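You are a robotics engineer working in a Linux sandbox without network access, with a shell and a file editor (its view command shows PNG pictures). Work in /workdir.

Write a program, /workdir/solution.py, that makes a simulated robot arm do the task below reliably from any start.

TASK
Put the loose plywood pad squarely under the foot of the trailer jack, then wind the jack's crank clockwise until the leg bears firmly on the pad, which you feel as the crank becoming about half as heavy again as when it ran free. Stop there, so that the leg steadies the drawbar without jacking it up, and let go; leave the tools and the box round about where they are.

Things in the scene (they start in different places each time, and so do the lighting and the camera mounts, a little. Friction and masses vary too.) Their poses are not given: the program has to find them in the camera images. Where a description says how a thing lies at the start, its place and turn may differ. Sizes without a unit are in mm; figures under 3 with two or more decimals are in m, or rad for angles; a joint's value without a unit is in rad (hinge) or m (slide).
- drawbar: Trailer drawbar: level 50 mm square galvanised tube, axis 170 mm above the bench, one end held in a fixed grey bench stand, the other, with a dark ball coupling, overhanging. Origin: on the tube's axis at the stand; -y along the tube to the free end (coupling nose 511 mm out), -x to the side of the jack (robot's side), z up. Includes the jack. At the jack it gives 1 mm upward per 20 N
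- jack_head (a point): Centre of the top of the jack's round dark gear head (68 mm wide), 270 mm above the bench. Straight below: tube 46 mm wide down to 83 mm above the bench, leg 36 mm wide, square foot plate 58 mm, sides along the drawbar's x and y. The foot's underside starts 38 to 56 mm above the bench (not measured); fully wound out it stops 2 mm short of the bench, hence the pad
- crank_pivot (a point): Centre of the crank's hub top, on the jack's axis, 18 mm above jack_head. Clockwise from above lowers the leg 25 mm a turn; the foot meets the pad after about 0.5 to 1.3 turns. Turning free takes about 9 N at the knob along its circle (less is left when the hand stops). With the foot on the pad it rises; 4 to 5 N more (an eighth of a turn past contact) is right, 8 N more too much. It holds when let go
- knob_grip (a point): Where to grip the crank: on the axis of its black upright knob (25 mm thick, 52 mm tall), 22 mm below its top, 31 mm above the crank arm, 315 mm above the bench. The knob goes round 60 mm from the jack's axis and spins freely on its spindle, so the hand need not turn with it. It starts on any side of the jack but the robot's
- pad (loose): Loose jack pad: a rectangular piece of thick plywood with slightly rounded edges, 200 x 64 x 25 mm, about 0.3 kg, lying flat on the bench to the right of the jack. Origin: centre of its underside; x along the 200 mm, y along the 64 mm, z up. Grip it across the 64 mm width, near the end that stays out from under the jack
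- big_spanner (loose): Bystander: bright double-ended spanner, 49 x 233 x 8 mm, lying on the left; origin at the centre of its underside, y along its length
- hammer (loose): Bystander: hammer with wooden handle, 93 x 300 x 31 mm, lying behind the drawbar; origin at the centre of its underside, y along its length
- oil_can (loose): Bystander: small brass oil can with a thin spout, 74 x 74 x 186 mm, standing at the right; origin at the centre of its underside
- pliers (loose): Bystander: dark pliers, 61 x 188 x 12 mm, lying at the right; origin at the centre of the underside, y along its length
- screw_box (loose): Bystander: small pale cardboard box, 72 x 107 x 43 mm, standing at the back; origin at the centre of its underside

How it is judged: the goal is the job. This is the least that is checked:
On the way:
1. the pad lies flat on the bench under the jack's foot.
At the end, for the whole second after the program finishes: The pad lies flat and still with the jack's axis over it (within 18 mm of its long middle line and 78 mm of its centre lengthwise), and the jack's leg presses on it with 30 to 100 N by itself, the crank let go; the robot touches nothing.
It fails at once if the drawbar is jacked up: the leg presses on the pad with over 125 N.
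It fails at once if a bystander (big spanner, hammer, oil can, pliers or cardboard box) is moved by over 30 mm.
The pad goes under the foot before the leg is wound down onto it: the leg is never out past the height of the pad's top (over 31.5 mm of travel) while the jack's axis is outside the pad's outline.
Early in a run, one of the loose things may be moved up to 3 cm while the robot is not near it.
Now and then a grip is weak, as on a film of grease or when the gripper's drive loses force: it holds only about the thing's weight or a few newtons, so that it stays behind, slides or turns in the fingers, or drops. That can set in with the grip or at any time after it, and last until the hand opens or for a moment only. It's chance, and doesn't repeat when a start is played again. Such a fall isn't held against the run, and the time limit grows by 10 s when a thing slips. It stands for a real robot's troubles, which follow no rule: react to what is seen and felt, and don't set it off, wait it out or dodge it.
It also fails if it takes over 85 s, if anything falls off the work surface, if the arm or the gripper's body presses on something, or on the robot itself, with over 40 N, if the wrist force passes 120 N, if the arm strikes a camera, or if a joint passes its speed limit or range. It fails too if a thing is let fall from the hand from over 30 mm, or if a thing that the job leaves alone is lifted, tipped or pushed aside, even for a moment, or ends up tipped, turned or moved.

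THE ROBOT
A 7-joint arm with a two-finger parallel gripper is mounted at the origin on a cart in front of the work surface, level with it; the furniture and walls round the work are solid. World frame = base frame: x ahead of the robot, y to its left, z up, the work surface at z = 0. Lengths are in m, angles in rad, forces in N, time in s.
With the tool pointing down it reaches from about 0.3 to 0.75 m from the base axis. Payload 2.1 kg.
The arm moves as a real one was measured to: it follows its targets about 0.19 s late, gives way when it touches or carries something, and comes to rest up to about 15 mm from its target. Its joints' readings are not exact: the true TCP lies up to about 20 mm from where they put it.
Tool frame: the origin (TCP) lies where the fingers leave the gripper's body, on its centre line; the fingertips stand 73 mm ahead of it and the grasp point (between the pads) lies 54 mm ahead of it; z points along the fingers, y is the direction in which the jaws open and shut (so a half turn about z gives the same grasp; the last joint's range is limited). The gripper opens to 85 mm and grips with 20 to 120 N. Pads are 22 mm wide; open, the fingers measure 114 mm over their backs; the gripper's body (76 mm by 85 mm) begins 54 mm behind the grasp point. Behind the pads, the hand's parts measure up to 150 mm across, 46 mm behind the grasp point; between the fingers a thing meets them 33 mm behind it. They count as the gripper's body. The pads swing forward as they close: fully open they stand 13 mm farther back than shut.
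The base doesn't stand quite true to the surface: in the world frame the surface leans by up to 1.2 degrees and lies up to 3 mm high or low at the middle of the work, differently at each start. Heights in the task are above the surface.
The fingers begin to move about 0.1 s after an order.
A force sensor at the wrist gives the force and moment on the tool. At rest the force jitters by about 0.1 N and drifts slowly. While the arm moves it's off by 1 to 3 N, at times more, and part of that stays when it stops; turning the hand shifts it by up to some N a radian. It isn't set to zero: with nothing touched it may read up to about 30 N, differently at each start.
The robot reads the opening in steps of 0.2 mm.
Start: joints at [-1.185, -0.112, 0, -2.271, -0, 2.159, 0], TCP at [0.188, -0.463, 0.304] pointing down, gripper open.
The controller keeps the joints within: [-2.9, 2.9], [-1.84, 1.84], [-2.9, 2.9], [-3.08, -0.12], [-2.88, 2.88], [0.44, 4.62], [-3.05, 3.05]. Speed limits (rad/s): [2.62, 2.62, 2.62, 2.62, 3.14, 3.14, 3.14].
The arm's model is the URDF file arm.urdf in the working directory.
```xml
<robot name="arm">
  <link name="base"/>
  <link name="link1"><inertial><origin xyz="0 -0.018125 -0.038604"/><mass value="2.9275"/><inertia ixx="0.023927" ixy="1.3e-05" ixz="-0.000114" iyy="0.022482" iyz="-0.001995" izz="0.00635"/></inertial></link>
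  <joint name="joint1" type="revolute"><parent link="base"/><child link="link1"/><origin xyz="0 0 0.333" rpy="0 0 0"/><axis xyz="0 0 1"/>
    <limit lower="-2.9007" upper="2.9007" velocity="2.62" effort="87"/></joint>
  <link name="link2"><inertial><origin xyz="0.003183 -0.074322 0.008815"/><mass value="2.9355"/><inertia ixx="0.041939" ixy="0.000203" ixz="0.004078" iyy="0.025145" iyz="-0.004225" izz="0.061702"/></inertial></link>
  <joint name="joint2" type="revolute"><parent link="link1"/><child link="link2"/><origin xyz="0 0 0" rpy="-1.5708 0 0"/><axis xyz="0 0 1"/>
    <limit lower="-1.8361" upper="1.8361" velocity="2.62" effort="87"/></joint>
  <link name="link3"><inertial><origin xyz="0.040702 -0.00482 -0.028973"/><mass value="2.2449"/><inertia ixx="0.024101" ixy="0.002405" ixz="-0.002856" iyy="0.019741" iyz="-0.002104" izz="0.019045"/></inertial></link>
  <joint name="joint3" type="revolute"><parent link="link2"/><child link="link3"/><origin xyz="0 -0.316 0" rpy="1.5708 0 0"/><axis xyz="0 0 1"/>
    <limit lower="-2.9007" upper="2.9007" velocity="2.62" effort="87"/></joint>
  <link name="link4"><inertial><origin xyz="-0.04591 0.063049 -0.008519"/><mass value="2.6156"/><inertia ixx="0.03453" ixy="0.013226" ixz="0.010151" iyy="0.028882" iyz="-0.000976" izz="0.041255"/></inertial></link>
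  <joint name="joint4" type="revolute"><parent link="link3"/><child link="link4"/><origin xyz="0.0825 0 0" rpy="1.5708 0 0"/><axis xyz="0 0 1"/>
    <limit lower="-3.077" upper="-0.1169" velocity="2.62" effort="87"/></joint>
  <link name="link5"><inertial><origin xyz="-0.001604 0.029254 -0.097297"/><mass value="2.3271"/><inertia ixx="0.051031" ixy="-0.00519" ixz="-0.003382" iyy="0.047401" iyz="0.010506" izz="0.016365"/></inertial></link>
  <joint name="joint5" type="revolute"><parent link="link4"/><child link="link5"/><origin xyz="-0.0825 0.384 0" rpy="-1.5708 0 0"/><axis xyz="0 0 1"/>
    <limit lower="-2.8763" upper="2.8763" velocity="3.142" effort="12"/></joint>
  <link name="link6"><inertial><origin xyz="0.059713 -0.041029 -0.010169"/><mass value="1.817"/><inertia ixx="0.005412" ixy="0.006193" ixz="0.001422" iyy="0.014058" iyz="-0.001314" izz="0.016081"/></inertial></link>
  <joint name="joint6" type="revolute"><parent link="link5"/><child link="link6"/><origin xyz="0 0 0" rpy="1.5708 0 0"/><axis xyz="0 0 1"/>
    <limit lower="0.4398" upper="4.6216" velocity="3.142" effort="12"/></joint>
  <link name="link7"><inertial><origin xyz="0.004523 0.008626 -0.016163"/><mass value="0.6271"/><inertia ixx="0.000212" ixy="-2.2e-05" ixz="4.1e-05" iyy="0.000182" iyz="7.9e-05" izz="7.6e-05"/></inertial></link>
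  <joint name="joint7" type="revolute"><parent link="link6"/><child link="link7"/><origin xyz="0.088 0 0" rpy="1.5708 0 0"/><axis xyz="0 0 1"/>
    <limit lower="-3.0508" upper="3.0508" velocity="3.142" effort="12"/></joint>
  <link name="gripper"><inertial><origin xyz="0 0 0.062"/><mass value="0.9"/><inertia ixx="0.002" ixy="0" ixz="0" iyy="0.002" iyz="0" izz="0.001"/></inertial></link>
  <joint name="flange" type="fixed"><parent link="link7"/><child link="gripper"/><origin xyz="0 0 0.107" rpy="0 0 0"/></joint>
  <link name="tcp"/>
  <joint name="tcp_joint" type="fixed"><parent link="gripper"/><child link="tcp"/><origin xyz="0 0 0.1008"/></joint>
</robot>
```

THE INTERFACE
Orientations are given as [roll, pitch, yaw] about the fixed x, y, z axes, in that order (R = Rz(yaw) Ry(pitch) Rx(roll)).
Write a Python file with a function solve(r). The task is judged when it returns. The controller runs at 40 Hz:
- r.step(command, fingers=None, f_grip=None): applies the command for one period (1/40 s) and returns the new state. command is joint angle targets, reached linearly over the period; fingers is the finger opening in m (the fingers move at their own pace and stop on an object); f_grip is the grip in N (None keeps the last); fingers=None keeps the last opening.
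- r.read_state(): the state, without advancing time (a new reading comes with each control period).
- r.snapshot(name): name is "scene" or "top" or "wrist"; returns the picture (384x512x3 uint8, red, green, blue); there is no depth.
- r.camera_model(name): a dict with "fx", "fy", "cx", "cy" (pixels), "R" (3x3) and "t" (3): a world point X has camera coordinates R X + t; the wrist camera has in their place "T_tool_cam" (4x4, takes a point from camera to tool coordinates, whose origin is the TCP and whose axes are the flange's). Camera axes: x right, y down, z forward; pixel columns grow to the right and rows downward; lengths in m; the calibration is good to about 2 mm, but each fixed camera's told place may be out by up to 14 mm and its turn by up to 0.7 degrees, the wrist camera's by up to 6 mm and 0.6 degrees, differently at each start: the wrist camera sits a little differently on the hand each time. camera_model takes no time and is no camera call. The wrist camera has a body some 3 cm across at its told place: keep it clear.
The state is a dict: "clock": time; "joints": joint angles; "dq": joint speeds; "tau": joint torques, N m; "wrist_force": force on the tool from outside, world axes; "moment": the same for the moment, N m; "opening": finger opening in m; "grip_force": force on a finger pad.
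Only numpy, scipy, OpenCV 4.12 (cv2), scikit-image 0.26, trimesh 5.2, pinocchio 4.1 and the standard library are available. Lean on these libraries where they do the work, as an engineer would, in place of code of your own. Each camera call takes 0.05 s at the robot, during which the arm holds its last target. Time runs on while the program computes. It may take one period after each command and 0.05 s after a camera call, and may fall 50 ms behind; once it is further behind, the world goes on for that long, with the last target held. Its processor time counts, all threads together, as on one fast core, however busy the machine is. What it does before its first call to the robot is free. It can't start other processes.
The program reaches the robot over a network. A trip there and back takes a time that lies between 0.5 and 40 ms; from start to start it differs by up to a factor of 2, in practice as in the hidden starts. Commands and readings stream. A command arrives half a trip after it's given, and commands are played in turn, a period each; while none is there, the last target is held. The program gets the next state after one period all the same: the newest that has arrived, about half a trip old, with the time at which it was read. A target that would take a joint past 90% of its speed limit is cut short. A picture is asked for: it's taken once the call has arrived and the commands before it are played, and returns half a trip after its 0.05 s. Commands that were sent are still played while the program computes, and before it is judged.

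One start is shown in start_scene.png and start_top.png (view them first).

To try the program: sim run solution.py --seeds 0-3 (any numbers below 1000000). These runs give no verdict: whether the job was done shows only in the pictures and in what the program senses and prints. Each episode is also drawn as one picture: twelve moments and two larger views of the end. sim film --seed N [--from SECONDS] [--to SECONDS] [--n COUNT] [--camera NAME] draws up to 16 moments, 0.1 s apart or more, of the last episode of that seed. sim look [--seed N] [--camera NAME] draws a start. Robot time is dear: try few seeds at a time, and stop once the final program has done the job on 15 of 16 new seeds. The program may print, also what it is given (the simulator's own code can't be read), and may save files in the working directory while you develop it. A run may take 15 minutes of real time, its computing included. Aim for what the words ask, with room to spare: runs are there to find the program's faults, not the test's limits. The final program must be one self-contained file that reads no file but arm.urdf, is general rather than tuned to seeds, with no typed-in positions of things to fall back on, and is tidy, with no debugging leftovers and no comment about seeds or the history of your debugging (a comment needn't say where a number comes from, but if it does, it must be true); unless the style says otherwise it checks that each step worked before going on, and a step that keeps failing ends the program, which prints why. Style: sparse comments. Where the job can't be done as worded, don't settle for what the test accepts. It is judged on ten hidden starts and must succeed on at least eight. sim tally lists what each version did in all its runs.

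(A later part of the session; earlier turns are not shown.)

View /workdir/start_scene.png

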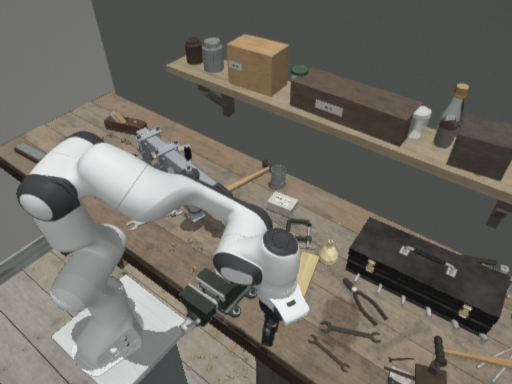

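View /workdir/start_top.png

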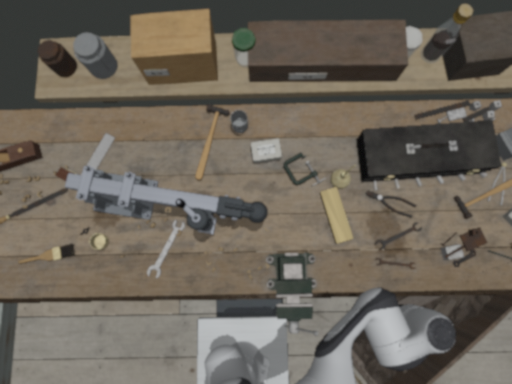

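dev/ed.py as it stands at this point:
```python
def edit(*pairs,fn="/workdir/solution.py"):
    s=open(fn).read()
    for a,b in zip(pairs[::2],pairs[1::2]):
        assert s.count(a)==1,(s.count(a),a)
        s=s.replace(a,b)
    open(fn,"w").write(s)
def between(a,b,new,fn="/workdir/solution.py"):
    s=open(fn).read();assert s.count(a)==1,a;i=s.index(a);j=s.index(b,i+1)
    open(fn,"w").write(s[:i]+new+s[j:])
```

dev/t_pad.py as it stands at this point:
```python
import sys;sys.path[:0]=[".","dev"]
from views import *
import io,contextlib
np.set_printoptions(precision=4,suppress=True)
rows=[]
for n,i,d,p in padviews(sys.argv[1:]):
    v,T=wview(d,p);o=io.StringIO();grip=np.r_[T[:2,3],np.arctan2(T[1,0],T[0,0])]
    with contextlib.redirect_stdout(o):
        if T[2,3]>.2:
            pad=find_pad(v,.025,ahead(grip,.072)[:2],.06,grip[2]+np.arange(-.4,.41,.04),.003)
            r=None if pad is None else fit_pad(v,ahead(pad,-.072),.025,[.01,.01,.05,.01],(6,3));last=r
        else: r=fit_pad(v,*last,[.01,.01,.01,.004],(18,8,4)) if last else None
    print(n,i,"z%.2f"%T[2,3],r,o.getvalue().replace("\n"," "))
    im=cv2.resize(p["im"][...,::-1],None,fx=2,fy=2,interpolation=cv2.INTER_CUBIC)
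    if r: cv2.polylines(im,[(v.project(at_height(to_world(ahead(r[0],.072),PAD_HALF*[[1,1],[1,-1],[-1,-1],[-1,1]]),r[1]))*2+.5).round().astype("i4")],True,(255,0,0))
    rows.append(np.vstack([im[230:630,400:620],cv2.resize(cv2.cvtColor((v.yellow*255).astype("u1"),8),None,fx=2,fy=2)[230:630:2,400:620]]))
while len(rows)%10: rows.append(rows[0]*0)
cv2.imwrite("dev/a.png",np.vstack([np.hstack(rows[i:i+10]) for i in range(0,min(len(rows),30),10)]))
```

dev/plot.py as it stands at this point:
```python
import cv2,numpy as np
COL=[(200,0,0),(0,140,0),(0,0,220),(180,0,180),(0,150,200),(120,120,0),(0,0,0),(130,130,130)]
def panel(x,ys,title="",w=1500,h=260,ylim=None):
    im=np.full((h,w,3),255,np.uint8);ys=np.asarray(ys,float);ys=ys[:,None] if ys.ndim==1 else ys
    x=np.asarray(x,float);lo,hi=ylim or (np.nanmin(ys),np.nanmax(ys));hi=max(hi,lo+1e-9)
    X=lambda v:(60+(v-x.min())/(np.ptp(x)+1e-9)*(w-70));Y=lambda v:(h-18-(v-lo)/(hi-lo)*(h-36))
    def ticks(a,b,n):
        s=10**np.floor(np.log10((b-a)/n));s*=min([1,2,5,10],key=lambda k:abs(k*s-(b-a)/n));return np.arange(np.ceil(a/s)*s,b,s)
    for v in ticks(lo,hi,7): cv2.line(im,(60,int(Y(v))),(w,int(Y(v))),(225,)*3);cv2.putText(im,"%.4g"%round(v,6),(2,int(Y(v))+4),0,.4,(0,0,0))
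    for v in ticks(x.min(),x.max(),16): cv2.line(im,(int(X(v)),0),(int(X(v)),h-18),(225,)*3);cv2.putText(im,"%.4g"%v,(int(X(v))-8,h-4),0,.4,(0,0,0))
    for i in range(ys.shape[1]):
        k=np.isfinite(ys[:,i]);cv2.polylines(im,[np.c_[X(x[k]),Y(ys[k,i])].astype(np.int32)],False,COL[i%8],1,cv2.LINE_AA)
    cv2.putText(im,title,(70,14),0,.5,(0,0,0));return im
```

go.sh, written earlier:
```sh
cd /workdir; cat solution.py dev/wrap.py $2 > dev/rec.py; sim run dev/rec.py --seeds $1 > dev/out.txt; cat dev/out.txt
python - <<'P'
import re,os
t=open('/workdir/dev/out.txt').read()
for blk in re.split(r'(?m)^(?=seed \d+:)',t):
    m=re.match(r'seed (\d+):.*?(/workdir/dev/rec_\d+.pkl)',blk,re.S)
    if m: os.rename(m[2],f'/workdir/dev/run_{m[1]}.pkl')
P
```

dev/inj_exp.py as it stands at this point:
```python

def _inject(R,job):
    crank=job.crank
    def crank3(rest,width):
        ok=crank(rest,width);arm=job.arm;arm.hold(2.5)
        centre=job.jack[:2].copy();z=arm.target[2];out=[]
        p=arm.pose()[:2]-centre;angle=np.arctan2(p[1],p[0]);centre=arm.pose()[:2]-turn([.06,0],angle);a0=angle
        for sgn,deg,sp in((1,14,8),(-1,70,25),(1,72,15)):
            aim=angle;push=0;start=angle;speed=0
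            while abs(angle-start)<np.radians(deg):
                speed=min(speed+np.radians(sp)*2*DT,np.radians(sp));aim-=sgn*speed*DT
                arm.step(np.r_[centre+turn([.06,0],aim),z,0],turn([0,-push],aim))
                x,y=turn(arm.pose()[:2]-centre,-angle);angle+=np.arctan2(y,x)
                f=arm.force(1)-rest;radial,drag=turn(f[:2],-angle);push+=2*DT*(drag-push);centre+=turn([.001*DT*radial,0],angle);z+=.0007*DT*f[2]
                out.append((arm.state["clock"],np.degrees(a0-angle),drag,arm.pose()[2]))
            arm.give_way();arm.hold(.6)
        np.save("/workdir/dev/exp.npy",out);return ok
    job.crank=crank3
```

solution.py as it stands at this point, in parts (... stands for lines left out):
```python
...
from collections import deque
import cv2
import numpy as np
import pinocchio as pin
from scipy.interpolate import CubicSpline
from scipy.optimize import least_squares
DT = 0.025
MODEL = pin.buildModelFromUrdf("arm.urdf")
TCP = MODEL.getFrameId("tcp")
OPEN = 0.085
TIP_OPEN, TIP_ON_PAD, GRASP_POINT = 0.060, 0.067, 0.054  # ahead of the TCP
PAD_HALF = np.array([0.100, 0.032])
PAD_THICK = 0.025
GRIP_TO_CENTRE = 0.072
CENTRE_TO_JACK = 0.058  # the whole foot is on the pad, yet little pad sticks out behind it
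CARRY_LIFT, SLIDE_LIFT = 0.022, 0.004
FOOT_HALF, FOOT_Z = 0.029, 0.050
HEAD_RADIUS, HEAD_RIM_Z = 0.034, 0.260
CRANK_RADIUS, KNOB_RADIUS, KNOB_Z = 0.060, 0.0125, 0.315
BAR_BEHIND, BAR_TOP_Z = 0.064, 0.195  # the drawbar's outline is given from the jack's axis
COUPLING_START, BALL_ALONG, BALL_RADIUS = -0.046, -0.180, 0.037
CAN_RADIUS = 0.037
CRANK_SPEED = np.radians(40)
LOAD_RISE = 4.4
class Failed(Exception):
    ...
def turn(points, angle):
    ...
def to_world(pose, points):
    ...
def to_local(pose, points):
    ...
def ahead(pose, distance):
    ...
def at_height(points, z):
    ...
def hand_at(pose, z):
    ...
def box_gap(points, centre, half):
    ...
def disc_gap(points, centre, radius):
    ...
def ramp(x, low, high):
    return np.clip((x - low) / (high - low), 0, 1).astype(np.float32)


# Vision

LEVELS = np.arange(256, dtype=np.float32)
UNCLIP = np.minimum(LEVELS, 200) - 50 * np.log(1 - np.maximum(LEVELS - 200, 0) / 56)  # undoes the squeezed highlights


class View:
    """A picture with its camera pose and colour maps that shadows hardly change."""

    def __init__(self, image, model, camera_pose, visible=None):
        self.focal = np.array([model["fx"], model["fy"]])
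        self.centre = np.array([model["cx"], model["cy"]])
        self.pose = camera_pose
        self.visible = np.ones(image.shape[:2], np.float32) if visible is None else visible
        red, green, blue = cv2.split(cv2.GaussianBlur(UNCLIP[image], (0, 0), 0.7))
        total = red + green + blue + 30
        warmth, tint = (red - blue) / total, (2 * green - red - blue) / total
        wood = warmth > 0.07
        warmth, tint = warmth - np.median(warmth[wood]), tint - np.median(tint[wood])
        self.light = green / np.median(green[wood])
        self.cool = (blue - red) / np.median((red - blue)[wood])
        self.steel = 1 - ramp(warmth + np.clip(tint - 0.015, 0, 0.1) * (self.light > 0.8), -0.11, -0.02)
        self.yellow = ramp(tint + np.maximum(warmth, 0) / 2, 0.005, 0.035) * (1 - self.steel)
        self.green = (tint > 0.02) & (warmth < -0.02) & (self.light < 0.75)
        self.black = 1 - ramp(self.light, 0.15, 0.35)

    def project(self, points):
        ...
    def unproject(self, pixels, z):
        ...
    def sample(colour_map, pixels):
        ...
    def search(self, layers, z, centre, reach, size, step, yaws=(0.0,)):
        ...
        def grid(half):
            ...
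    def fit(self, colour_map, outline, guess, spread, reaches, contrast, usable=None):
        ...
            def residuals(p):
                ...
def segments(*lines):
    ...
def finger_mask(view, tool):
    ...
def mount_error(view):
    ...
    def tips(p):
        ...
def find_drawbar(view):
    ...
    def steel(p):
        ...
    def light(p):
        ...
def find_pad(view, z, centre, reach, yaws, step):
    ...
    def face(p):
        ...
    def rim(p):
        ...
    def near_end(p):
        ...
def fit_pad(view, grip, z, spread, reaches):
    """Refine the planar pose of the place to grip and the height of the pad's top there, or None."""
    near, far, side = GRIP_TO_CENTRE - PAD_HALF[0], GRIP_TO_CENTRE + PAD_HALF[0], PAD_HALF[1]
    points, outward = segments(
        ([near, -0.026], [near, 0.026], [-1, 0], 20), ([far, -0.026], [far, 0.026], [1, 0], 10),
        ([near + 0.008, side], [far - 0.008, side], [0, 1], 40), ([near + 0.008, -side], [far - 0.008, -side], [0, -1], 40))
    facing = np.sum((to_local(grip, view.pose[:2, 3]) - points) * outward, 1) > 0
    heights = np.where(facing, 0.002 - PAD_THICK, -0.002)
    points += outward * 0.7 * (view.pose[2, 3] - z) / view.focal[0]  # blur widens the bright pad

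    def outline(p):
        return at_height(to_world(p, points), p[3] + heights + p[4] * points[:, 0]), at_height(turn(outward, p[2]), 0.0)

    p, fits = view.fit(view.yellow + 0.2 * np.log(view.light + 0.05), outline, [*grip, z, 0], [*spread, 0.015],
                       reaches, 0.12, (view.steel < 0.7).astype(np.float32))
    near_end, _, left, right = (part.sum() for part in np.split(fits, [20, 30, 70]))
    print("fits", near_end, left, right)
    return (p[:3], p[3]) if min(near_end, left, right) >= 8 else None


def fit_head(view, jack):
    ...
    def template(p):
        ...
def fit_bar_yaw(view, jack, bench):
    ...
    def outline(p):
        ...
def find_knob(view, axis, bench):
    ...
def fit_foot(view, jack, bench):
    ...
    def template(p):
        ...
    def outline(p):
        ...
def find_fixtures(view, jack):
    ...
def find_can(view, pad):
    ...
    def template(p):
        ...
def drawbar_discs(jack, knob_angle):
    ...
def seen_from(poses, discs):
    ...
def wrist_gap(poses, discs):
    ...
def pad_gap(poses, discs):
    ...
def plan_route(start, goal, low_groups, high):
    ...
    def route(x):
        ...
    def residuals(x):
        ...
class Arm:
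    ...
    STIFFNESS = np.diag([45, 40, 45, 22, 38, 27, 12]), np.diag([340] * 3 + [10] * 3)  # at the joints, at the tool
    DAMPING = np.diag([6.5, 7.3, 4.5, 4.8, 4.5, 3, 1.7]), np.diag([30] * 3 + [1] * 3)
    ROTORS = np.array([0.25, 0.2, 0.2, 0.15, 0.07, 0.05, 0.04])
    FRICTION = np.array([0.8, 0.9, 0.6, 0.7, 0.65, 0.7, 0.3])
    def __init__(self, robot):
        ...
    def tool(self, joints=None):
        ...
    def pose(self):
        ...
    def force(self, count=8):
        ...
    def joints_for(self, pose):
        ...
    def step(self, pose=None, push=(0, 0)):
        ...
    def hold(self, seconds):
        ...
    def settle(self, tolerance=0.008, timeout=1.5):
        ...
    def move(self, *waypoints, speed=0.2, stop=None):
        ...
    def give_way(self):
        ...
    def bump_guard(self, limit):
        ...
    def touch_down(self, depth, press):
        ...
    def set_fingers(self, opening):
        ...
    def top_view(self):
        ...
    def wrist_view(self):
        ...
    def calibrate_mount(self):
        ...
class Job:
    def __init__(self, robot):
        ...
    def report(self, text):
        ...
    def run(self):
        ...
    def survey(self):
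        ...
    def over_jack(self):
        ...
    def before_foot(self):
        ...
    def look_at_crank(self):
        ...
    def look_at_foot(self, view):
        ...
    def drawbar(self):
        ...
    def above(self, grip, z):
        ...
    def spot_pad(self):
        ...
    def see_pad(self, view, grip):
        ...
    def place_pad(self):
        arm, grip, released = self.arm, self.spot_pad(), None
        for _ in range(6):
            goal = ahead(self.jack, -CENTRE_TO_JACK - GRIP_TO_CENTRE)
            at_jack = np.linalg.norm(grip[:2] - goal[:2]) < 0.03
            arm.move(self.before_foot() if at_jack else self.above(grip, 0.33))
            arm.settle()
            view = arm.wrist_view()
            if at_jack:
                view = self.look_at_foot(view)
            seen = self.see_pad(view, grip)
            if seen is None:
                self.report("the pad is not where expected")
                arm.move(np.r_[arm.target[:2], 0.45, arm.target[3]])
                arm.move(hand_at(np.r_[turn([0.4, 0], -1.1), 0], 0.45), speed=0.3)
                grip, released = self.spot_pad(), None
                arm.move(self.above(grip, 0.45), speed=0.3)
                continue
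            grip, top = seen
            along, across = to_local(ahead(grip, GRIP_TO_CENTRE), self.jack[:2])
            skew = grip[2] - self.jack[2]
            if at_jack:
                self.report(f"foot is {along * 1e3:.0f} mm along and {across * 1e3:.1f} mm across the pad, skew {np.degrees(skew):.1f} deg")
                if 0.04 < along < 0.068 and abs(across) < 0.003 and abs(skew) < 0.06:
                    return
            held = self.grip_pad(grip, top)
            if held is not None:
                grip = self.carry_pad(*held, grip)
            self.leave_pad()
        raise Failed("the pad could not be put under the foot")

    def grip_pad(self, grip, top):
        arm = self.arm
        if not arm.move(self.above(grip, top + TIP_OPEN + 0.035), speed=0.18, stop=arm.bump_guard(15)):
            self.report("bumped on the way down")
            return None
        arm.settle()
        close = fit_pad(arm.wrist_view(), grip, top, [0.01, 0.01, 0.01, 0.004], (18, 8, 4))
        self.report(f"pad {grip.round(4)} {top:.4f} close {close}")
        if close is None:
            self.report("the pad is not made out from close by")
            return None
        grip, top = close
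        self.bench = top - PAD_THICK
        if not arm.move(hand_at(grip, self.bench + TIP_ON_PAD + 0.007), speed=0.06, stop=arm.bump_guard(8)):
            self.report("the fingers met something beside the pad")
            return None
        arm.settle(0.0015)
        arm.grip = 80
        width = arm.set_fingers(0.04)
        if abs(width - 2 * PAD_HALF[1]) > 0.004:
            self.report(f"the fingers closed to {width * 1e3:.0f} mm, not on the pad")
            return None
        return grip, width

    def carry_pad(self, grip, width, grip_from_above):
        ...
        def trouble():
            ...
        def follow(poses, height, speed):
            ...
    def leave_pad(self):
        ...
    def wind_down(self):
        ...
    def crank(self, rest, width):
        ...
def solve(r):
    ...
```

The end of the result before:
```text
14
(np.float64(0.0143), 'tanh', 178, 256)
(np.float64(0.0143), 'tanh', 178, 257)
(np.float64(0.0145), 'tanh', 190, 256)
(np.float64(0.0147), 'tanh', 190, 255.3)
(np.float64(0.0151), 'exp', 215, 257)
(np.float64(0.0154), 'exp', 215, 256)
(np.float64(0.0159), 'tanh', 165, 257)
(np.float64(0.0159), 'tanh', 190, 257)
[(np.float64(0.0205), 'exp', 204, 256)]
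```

```bash
cd /workdir; cat > dev/e8.py <<'E'
from ed import *
edit("np.minimum(LEVELS, 200) - 50 * np.log(1 - np.maximum(LEVELS - 200, 0) / 56)","np.minimum(LEVELS, 184) + 72 * np.arctanh(np.maximum(LEVELS - 184, 0) / 72)",
"view.fit(view.yellow + 0.2 * np.log(view.light + 0.05), outline,","view.fit(view.yellow + 0.3 * np.log(view.light + 0.05), outline,",
"        self.yellow = ramp(tint + np.maximum(warmth, 0) / 2, 0.005, 0.035) * (1 - self.steel)","        self.yellow = ramp(tint + np.maximum(warmth, 0) / 2, 0.005, 0.035) * (1 - self.steel)\n        self.yellow = np.maximum(self.yellow, ramp(green, 260, 300) * (red > blue + 15))",
"outward * 0.7 * (view","outward * 0.5 * (view")
E
python dev/e8.py; python dev/t_pad.py 5 3 7 10 102 | cut -c1-150 | sed 's/np.float64//;s/array//'
```

View /workdir/dev/a.png

```text
5 3 z0.33 (([ 0.43  , -0.266 , -0.5994]), (0.02519201210486918)) padscore 0.7487628 fits 20 40 40 
5 4 z0.13 (([ 0.4285, -0.2617, -0.5929]), (0.023327227509069744)) fits 20 20 20 
5 5 z0.28 (([ 0.4472,  0.0813, -0.0922]), (0.028077877954353053)) padscore 0.59164965 fits 20 29 29 
5 6 z0.13 (([ 0.4441,  0.0839, -0.0821]), (0.02932403875538968)) fits 13 14 14 
5 7 z0.28 (([ 0.4623,  0.0814, -0.0893]), (0.028697062243428016)) padscore 0.5766544 fits 20 26 26 
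5 8 z0.13 (([ 0.4585,  0.0841, -0.0828]), (0.029681351606391498)) fits 20 11 11 
5 9 z0.28 (([ 0.4748,  0.0797, -0.0922]), (0.02961453431879268)) padscore 0.5597271 fits 20 23 23 
5 10 z0.13 (([ 0.4712,  0.0826, -0.0911]), (0.02978196306849329)) fits 20 8 8 
5 11 z0.28 (([ 0.4749,  0.0797, -0.0917]), (0.029453908223947552)) padscore 0.5634972 fits 20 23 23 
5 12 z0.14 (([ 0.4712,  0.0825, -0.0917]), (0.030017103360635136)) fits 20 8 8 
5 13 z0.28 (([ 0.4749,  0.0798, -0.0913]), (0.028877399037519503)) padscore 0.5633902 fits 20 23 23 
5 14 z0.13 (([ 0.4713,  0.0825, -0.089 ]), (0.029831469408342463)) fits 20 8 8 
5 15 z0.13 None fits 20 5 6 
3 3 z0.33 (([ 0.4535, -0.3525,  0.1085]), (0.021461946540959287)) padscore 0.7151281 fits 20 40 40 
3 4 z0.13 (([ 0.4518, -0.3468,  0.1133]), (0.023229743038290486)) fits 20 19 19 
3 5 z0.28 (([0.4569, 0.074 , 0.0965]), (0.027177151222171347)) padscore 0.49072173 fits 20 26 27 
7 3 z0.33 (([ 0.4694, -0.3036, -0.196 ]), (0.01733260281589256)) padscore 0.61926925 fits 20 40 40 
7 4 z0.13 (([ 0.466 , -0.2981, -0.1911]), (0.024638983818694265)) fits 20 19 19 
7 5 z0.28 (([ 0.4469,  0.1085, -0.0125]), (0.027961301764335082)) padscore 0.52730536 fits 19 28 28 
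10 3 z0.33 (([ 0.4387, -0.2868, -0.0162]), (0.02776464745044094)) padscore 0.6648292 fits 20 40 40 
10 4 z0.14 (([ 0.437 , -0.2811, -0.0087]), (0.03033022836219797)) fits 20 20 20 
10 5 z0.28 (([ 0.4027,  0.0195, -0.0808]), (0.031493795680705455)) padscore 0.62087435 fits 20 28 29 
10 6 z0.14 (([ 0.3995,  0.0228, -0.0722]), (0.032889670183946604)) fits 20 17 17 
10 7 z0.28 (([ 0.4021,  0.0228, -0.0729]), (0.03141578040506994)) padscore 0.61898065 fits 20 29 29 
102 3 z0.33 (([ 0.4476, -0.3129,  0.4423]), (-0.010317338610610861)) padscore 0.7657019 fits 10 37 39 
102 4 z0.14 (([ 0.4438, -0.3078,  0.4319]), (0.021760767837623193)) fits 20 19 19 
102 5 z0.28 (([ 0.373 ,  0.0534, -0.015 ]), (0.004569238426627893)) padscore 0.6420702 fits 18 29 27
```

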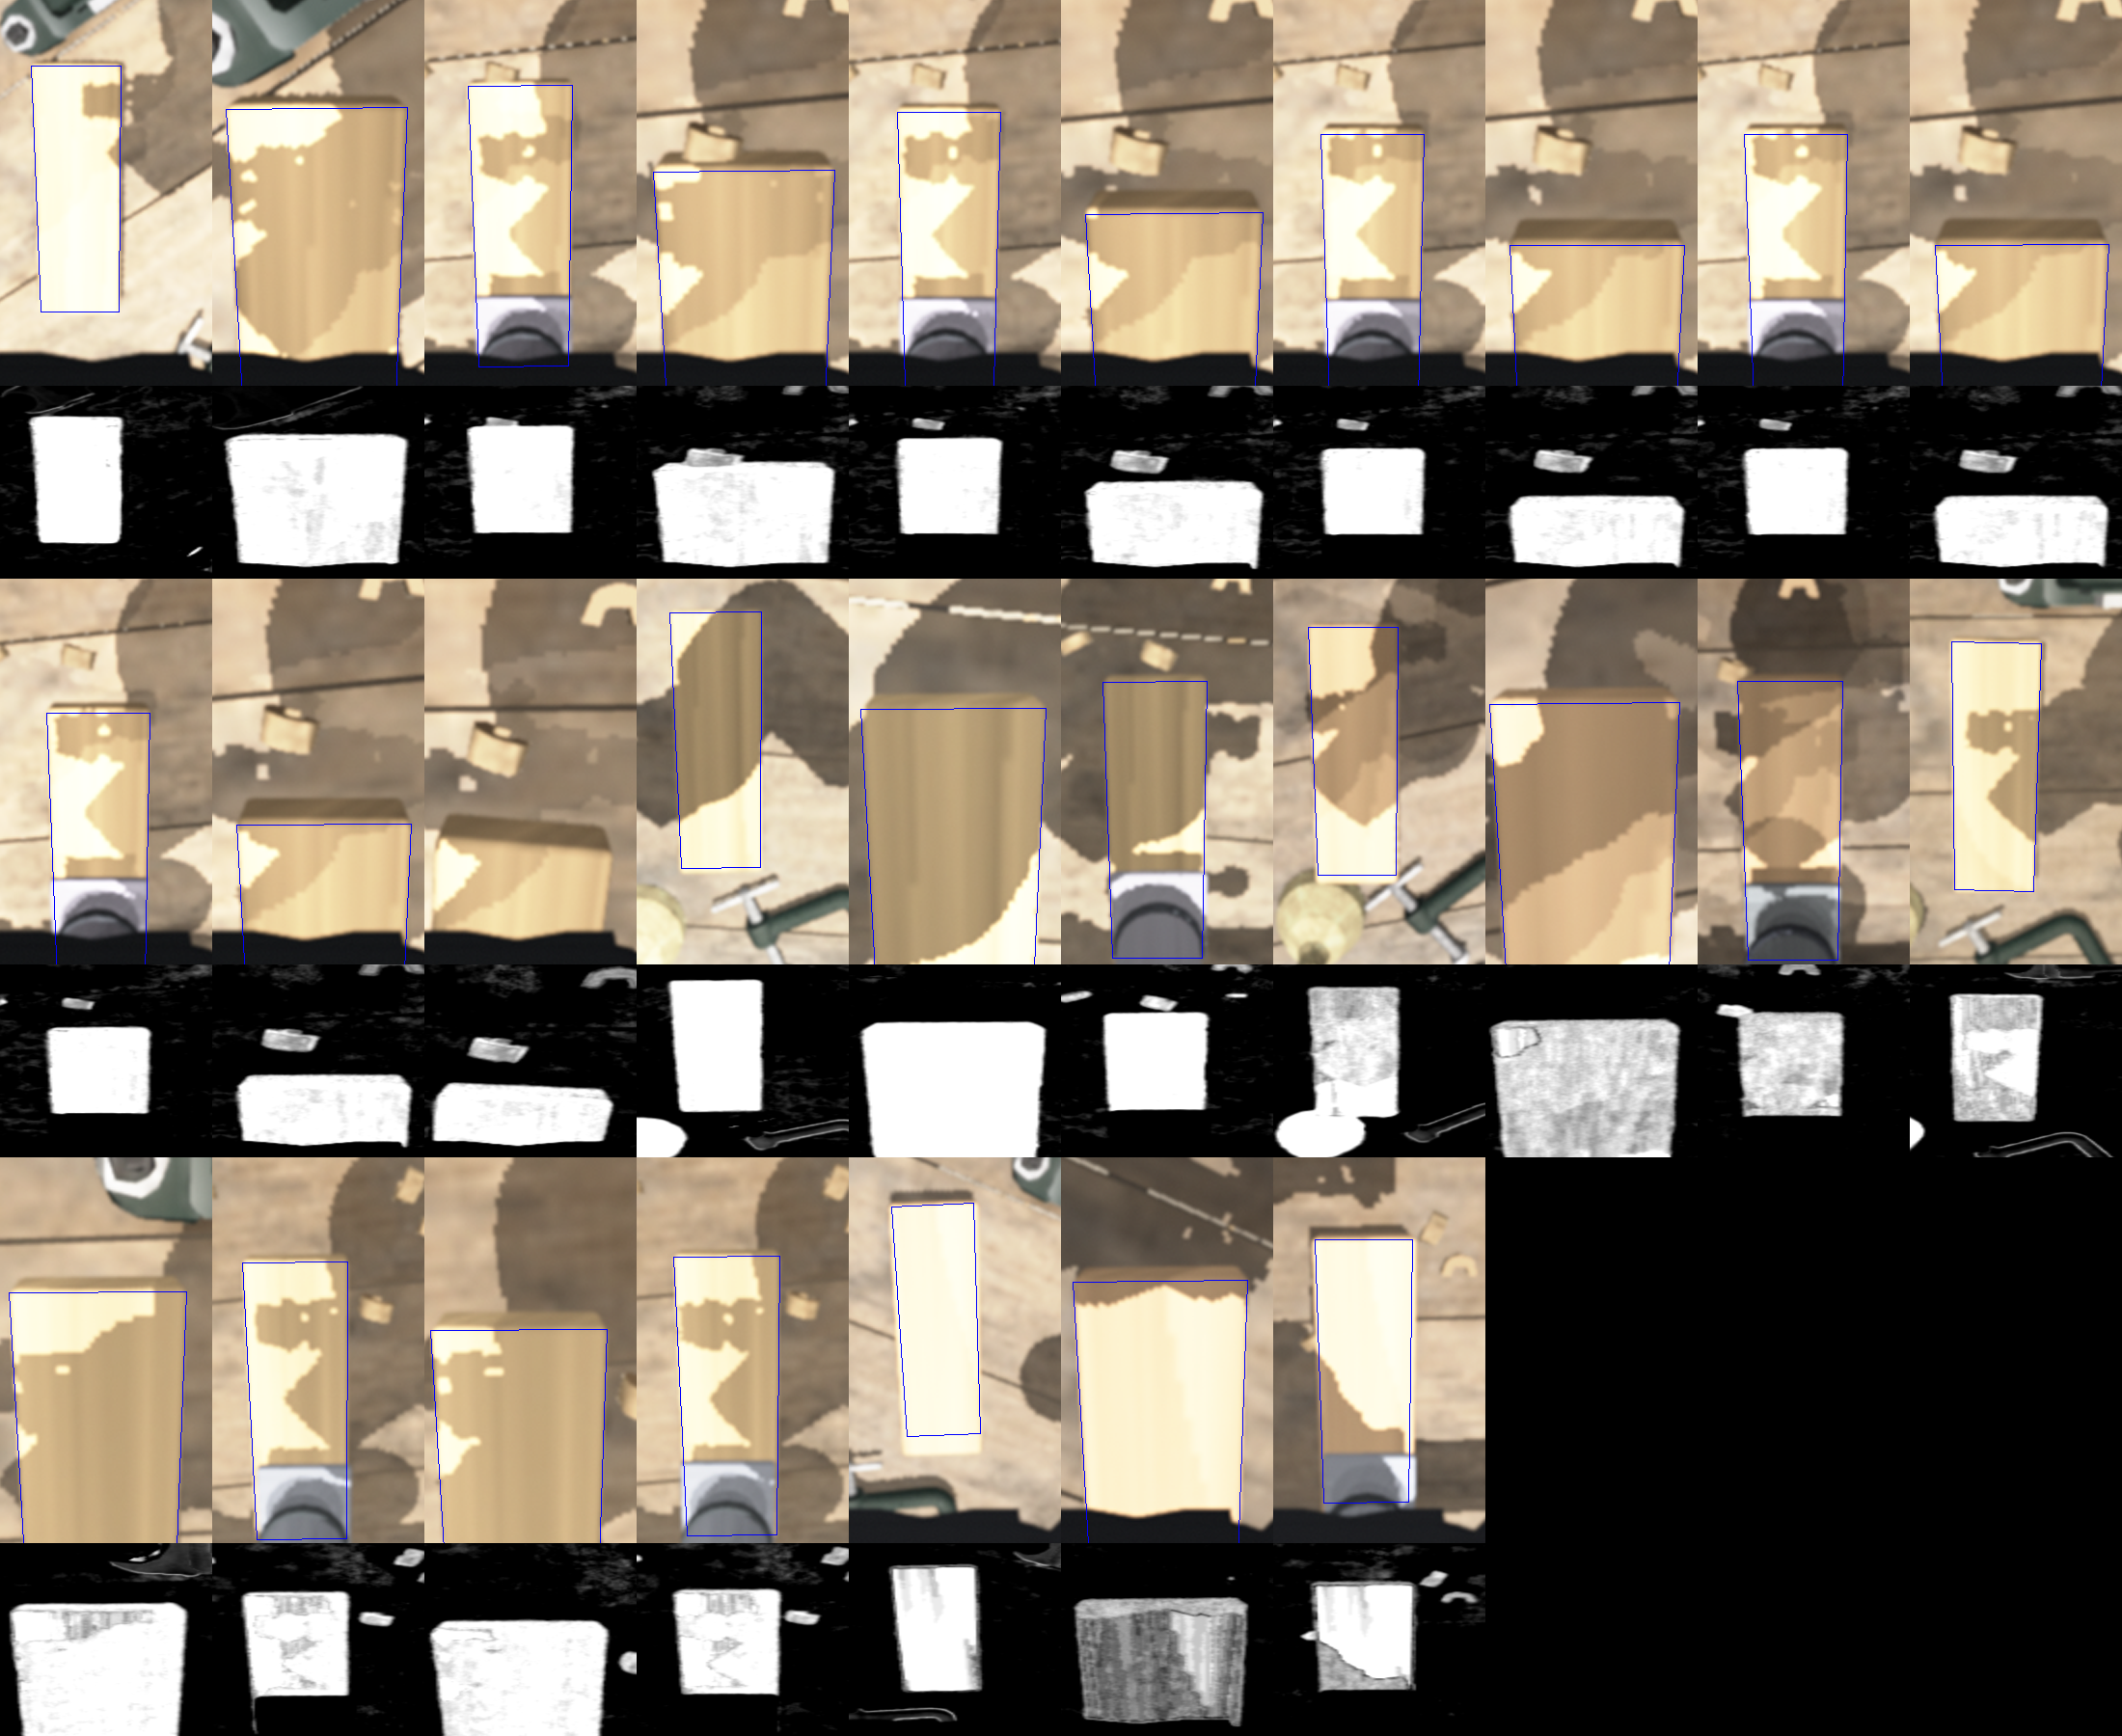

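```bash
cd /workdir; cat > dev/e9.py <<'E'
from ed import *
edit("view.fit(view.yellow + 0.3 * np.log(view.light + 0.05), outline,","view.fit(np.minimum(view.yellow, 0.4) + 0.25 * np.log(view.light + 0.05), outline,",
"reaches, 0.12, (view","reaches, 0.07, (view","outward * 0.5 * (view","outward * 0.9 * (view")
E
python dev/e9.py; python dev/t_pad.py 5 3 7 10 102 | cut -c1-150 | sed 's/np.float64//;s/array//' | grep -v "^5 1"
cat > dev/e10.py <<'E'
from ed import *
edit("            grip, top = seen\n","            grip, top = seen[0], self.bench + PAD_THICK\n","[0.01, 0.01, 0.01, 0.004], (18","[0.01, 0.01, 0.01, 0.008], (18")
edit("    job.crank=crank3","""    job.crank=crank3
    sf=job.arm.set_fingers
    def sf2(o):
        arm=job.arm
        if o==0.04:
            T=arm.target.copy();arm.touch_down(.035,4);print("bench by touch",arm.pose()[2]-TIP_OPEN,"by sight",job.bench);arm.move(T);arm.settle(.0015)
        return sf(o)
    job.arm.set_fingers=sf2""",fn="/workdir/dev/inj_exp.py")
E
python dev/e10.py; bash dev/go.sh 5 dev/inj_exp.py; cat > dev/exp.py <<'E'
import sys;sys.path[:0]=["/workdir","/workdir/dev"]
from plot import *
import pickle
o=np.load("/workdir/dev/exp.npy");dr=np.array(pickle.load(open("/workdir/dev/run_5.pkl","rb"))["drags"])[-100:]
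x=np.r_[np.degrees(dr[:,0]-dr[-1,0]),o[:,1]];y=np.full((len(x),2),np.nan);y[:100,0]=dr[:,1];y[100:,1]=abs(o[:,2])
cv2.imwrite("/workdir/dev/c.png",np.vstack([panel(x,y,"|drag| vs angle",h=600,ylim=(4,19)),panel(o[:,0],np.c_[o[:,1]/5,o[:,2]],"angle/5, drag vs t",h=350),panel(o[:,1],o[:,3]*1e3,"z",h=250)]))
E
python dev/exp.py
```

View /workdir/dev/c.png

```text
5 3 z0.33 (([ 0.4296, -0.2657, -0.6014]), (0.027456052697969288)) padscore 0.7487628 fits 18 40 40 
5 4 z0.13 (([ 0.428 , -0.2612, -0.5949]), (0.024370310273373268)) fits 20 20 20 
5 5 z0.28 (([ 0.4465,  0.0812, -0.0899]), (0.03226469892304204)) padscore 0.59164965 fits 12 29 29 
5 6 z0.13 (([ 0.4432,  0.0839, -0.085 ]), (0.030409653452079015)) fits 11 14 14 
5 7 z0.28 (([ 0.4609,  0.0813, -0.0846]), (0.03308623726711636)) padscore 0.5766544 fits 19 26 24 
5 8 z0.13 (([ 0.4574,  0.0841, -0.076 ]), (0.031220866111553853)) fits 20 11 11 
5 9 z0.28 (([ 0.4737,  0.0797, -0.0886]), (0.03308530889097052)) padscore 0.5597271 fits 20 23 23 
3 3 z0.33 (([ 0.4532, -0.3525,  0.1099]), (0.025725634405410813)) padscore 0.7151281 fits 20 40 40 
3 4 z0.13 (([ 0.4515, -0.3468,  0.1145]), (0.024020884427266485)) fits 20 19 19 
3 5 z0.28 (([0.4565, 0.074 , 0.0991]), (0.028781726828525048)) padscore 0.49072173 fits 19 26 27 
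7 3 z0.33 (([ 0.4691, -0.3034, -0.1961]), (0.019135568655044486)) padscore 0.61926925 fits 20 40 40 
7 4 z0.13 (([ 0.4659, -0.298 , -0.1927]), (0.024900072024970094)) fits 20 19 19 
7 5 z0.28 (([ 0.4463,  0.1086, -0.0123]), (0.0303614073253316)) padscore 0.52730536 fits 19 28 27 
10 3 z0.33 (([ 0.4382, -0.2867, -0.0162]), (0.02995331060455445)) padscore 0.6648292 fits 20 40 40 
10 4 z0.14 (([ 0.4365, -0.2811, -0.0086]), (0.03144895533494363)) fits 20 20 20 
10 5 z0.28 (([ 0.4013,  0.0196, -0.0799]), (0.03510007211748402)) padscore 0.62087435 fits 20 28 29 
10 6 z0.14 (([ 0.3988,  0.0229, -0.0728]), (0.034183131987647115)) fits 20 17 17 
10 7 z0.28 (([ 0.4011,  0.0229, -0.073 ]), (0.034229857933914226)) padscore 0.61898065 fits 20 29 28 
102 3 z0.33 (([ 0.4455, -0.3125,  0.4314]), (0.00853533382130353)) padscore 0.7657019 fits 20 40 40 
102 4 z0.14 (([ 0.4439, -0.3078,  0.432 ]), (0.021077824650492252)) fits 20 19 19 
102 5 z0.28 (([ 0.3698,  0.0542, -0.0097]), (0.024842994052735465)) padscore 0.6420702 fits 20 31 30 
seed 5: ran (73.3 s, 0.68 s of it while the program computed)
  peaks (forces smoothed over 0.04 s; joint_speed as a share of its limit): {'wrist_N': 17.27, 'joint_speed': 0.56}
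  printed:
      4.2 s  head [0.5574 0.0649] 0.0048 0.88 knob 1.7845424730989372
    mount [-0.0064 -0.0014  0.0001] 1.0
      6.6 s  foot [ 0.5685  0.0702 -0.0969] 0.96
      6.6 s  jack at [ 0.5685  0.0702 -0.0969], top offset [ 0.0215 -0.0018  0.    ]
    padscore 0.62538004
    padscore 0.7375256
    fits 18 40 39
    fits 20 18 18
     11.2 s  pad [ 0.4295 -0.2658 -0.6017] 0.0250 close (array([ 0.42751492, -0.26095539, -0.59230499]), np.float64(0.02495168489311694))
    bench by touch 0.003586165830869875 by sight -4.831510688306159e-05
     14.8 s  route split 13 can [[ 0.678 -0.351  0.037]] gaps 0.025 0.012 0.047 width 0.062328999999999996
     19.7 s  touch at 0.0045
     22.4 s  touch at 0.0014
     25.3 s  foot [ 0.5703  0.0707 -0.096 ] 1.00
    padscore 0.65066
    fits 12 29 33
     25.3 s  foot is 56 mm along and 4.1 mm across the pad, skew -0.5 deg
    fits 12 14 14
     27.2 s  pad [ 0.4431  0.0799 -0.1049] 0.0250 close (array([ 0.4388171 ,  0.08289557, -0.09828152]), np.float64(0.030955376294094065))
    bench by touch 0.00917829934426985 by sight 0.005955376294094063
     30.8 s  route split 0 can [] gaps 0.026 0.128 1.000 width 0.062328999999999996
     33.6 s  touch at 0.0015
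     36.5 s  foot [ 0.5687  0.0703 -0.0957] 1.00
    padscore 0.645058
    fits 13 29 29
     36.5 s  foot is 55 mm along and -0.7 mm across the pad, skew -0.2 deg
     40.0 s  head [0.5635 0.0635] 0.0041 0.88 knob 1.77202286944516
     43.1 s  knob width 0.023549999999999998 force [-1.2  0.1  1.7]
     54.8 s  stopped after 1.23 turns: free 9.2 N, now 13.3 N
     71.8 s  done
    /workdir/dev/rec_1799226099850195752.pkl
seed 5 drawn, picture: /workdir/pics/film_21_5.png
1 run
```

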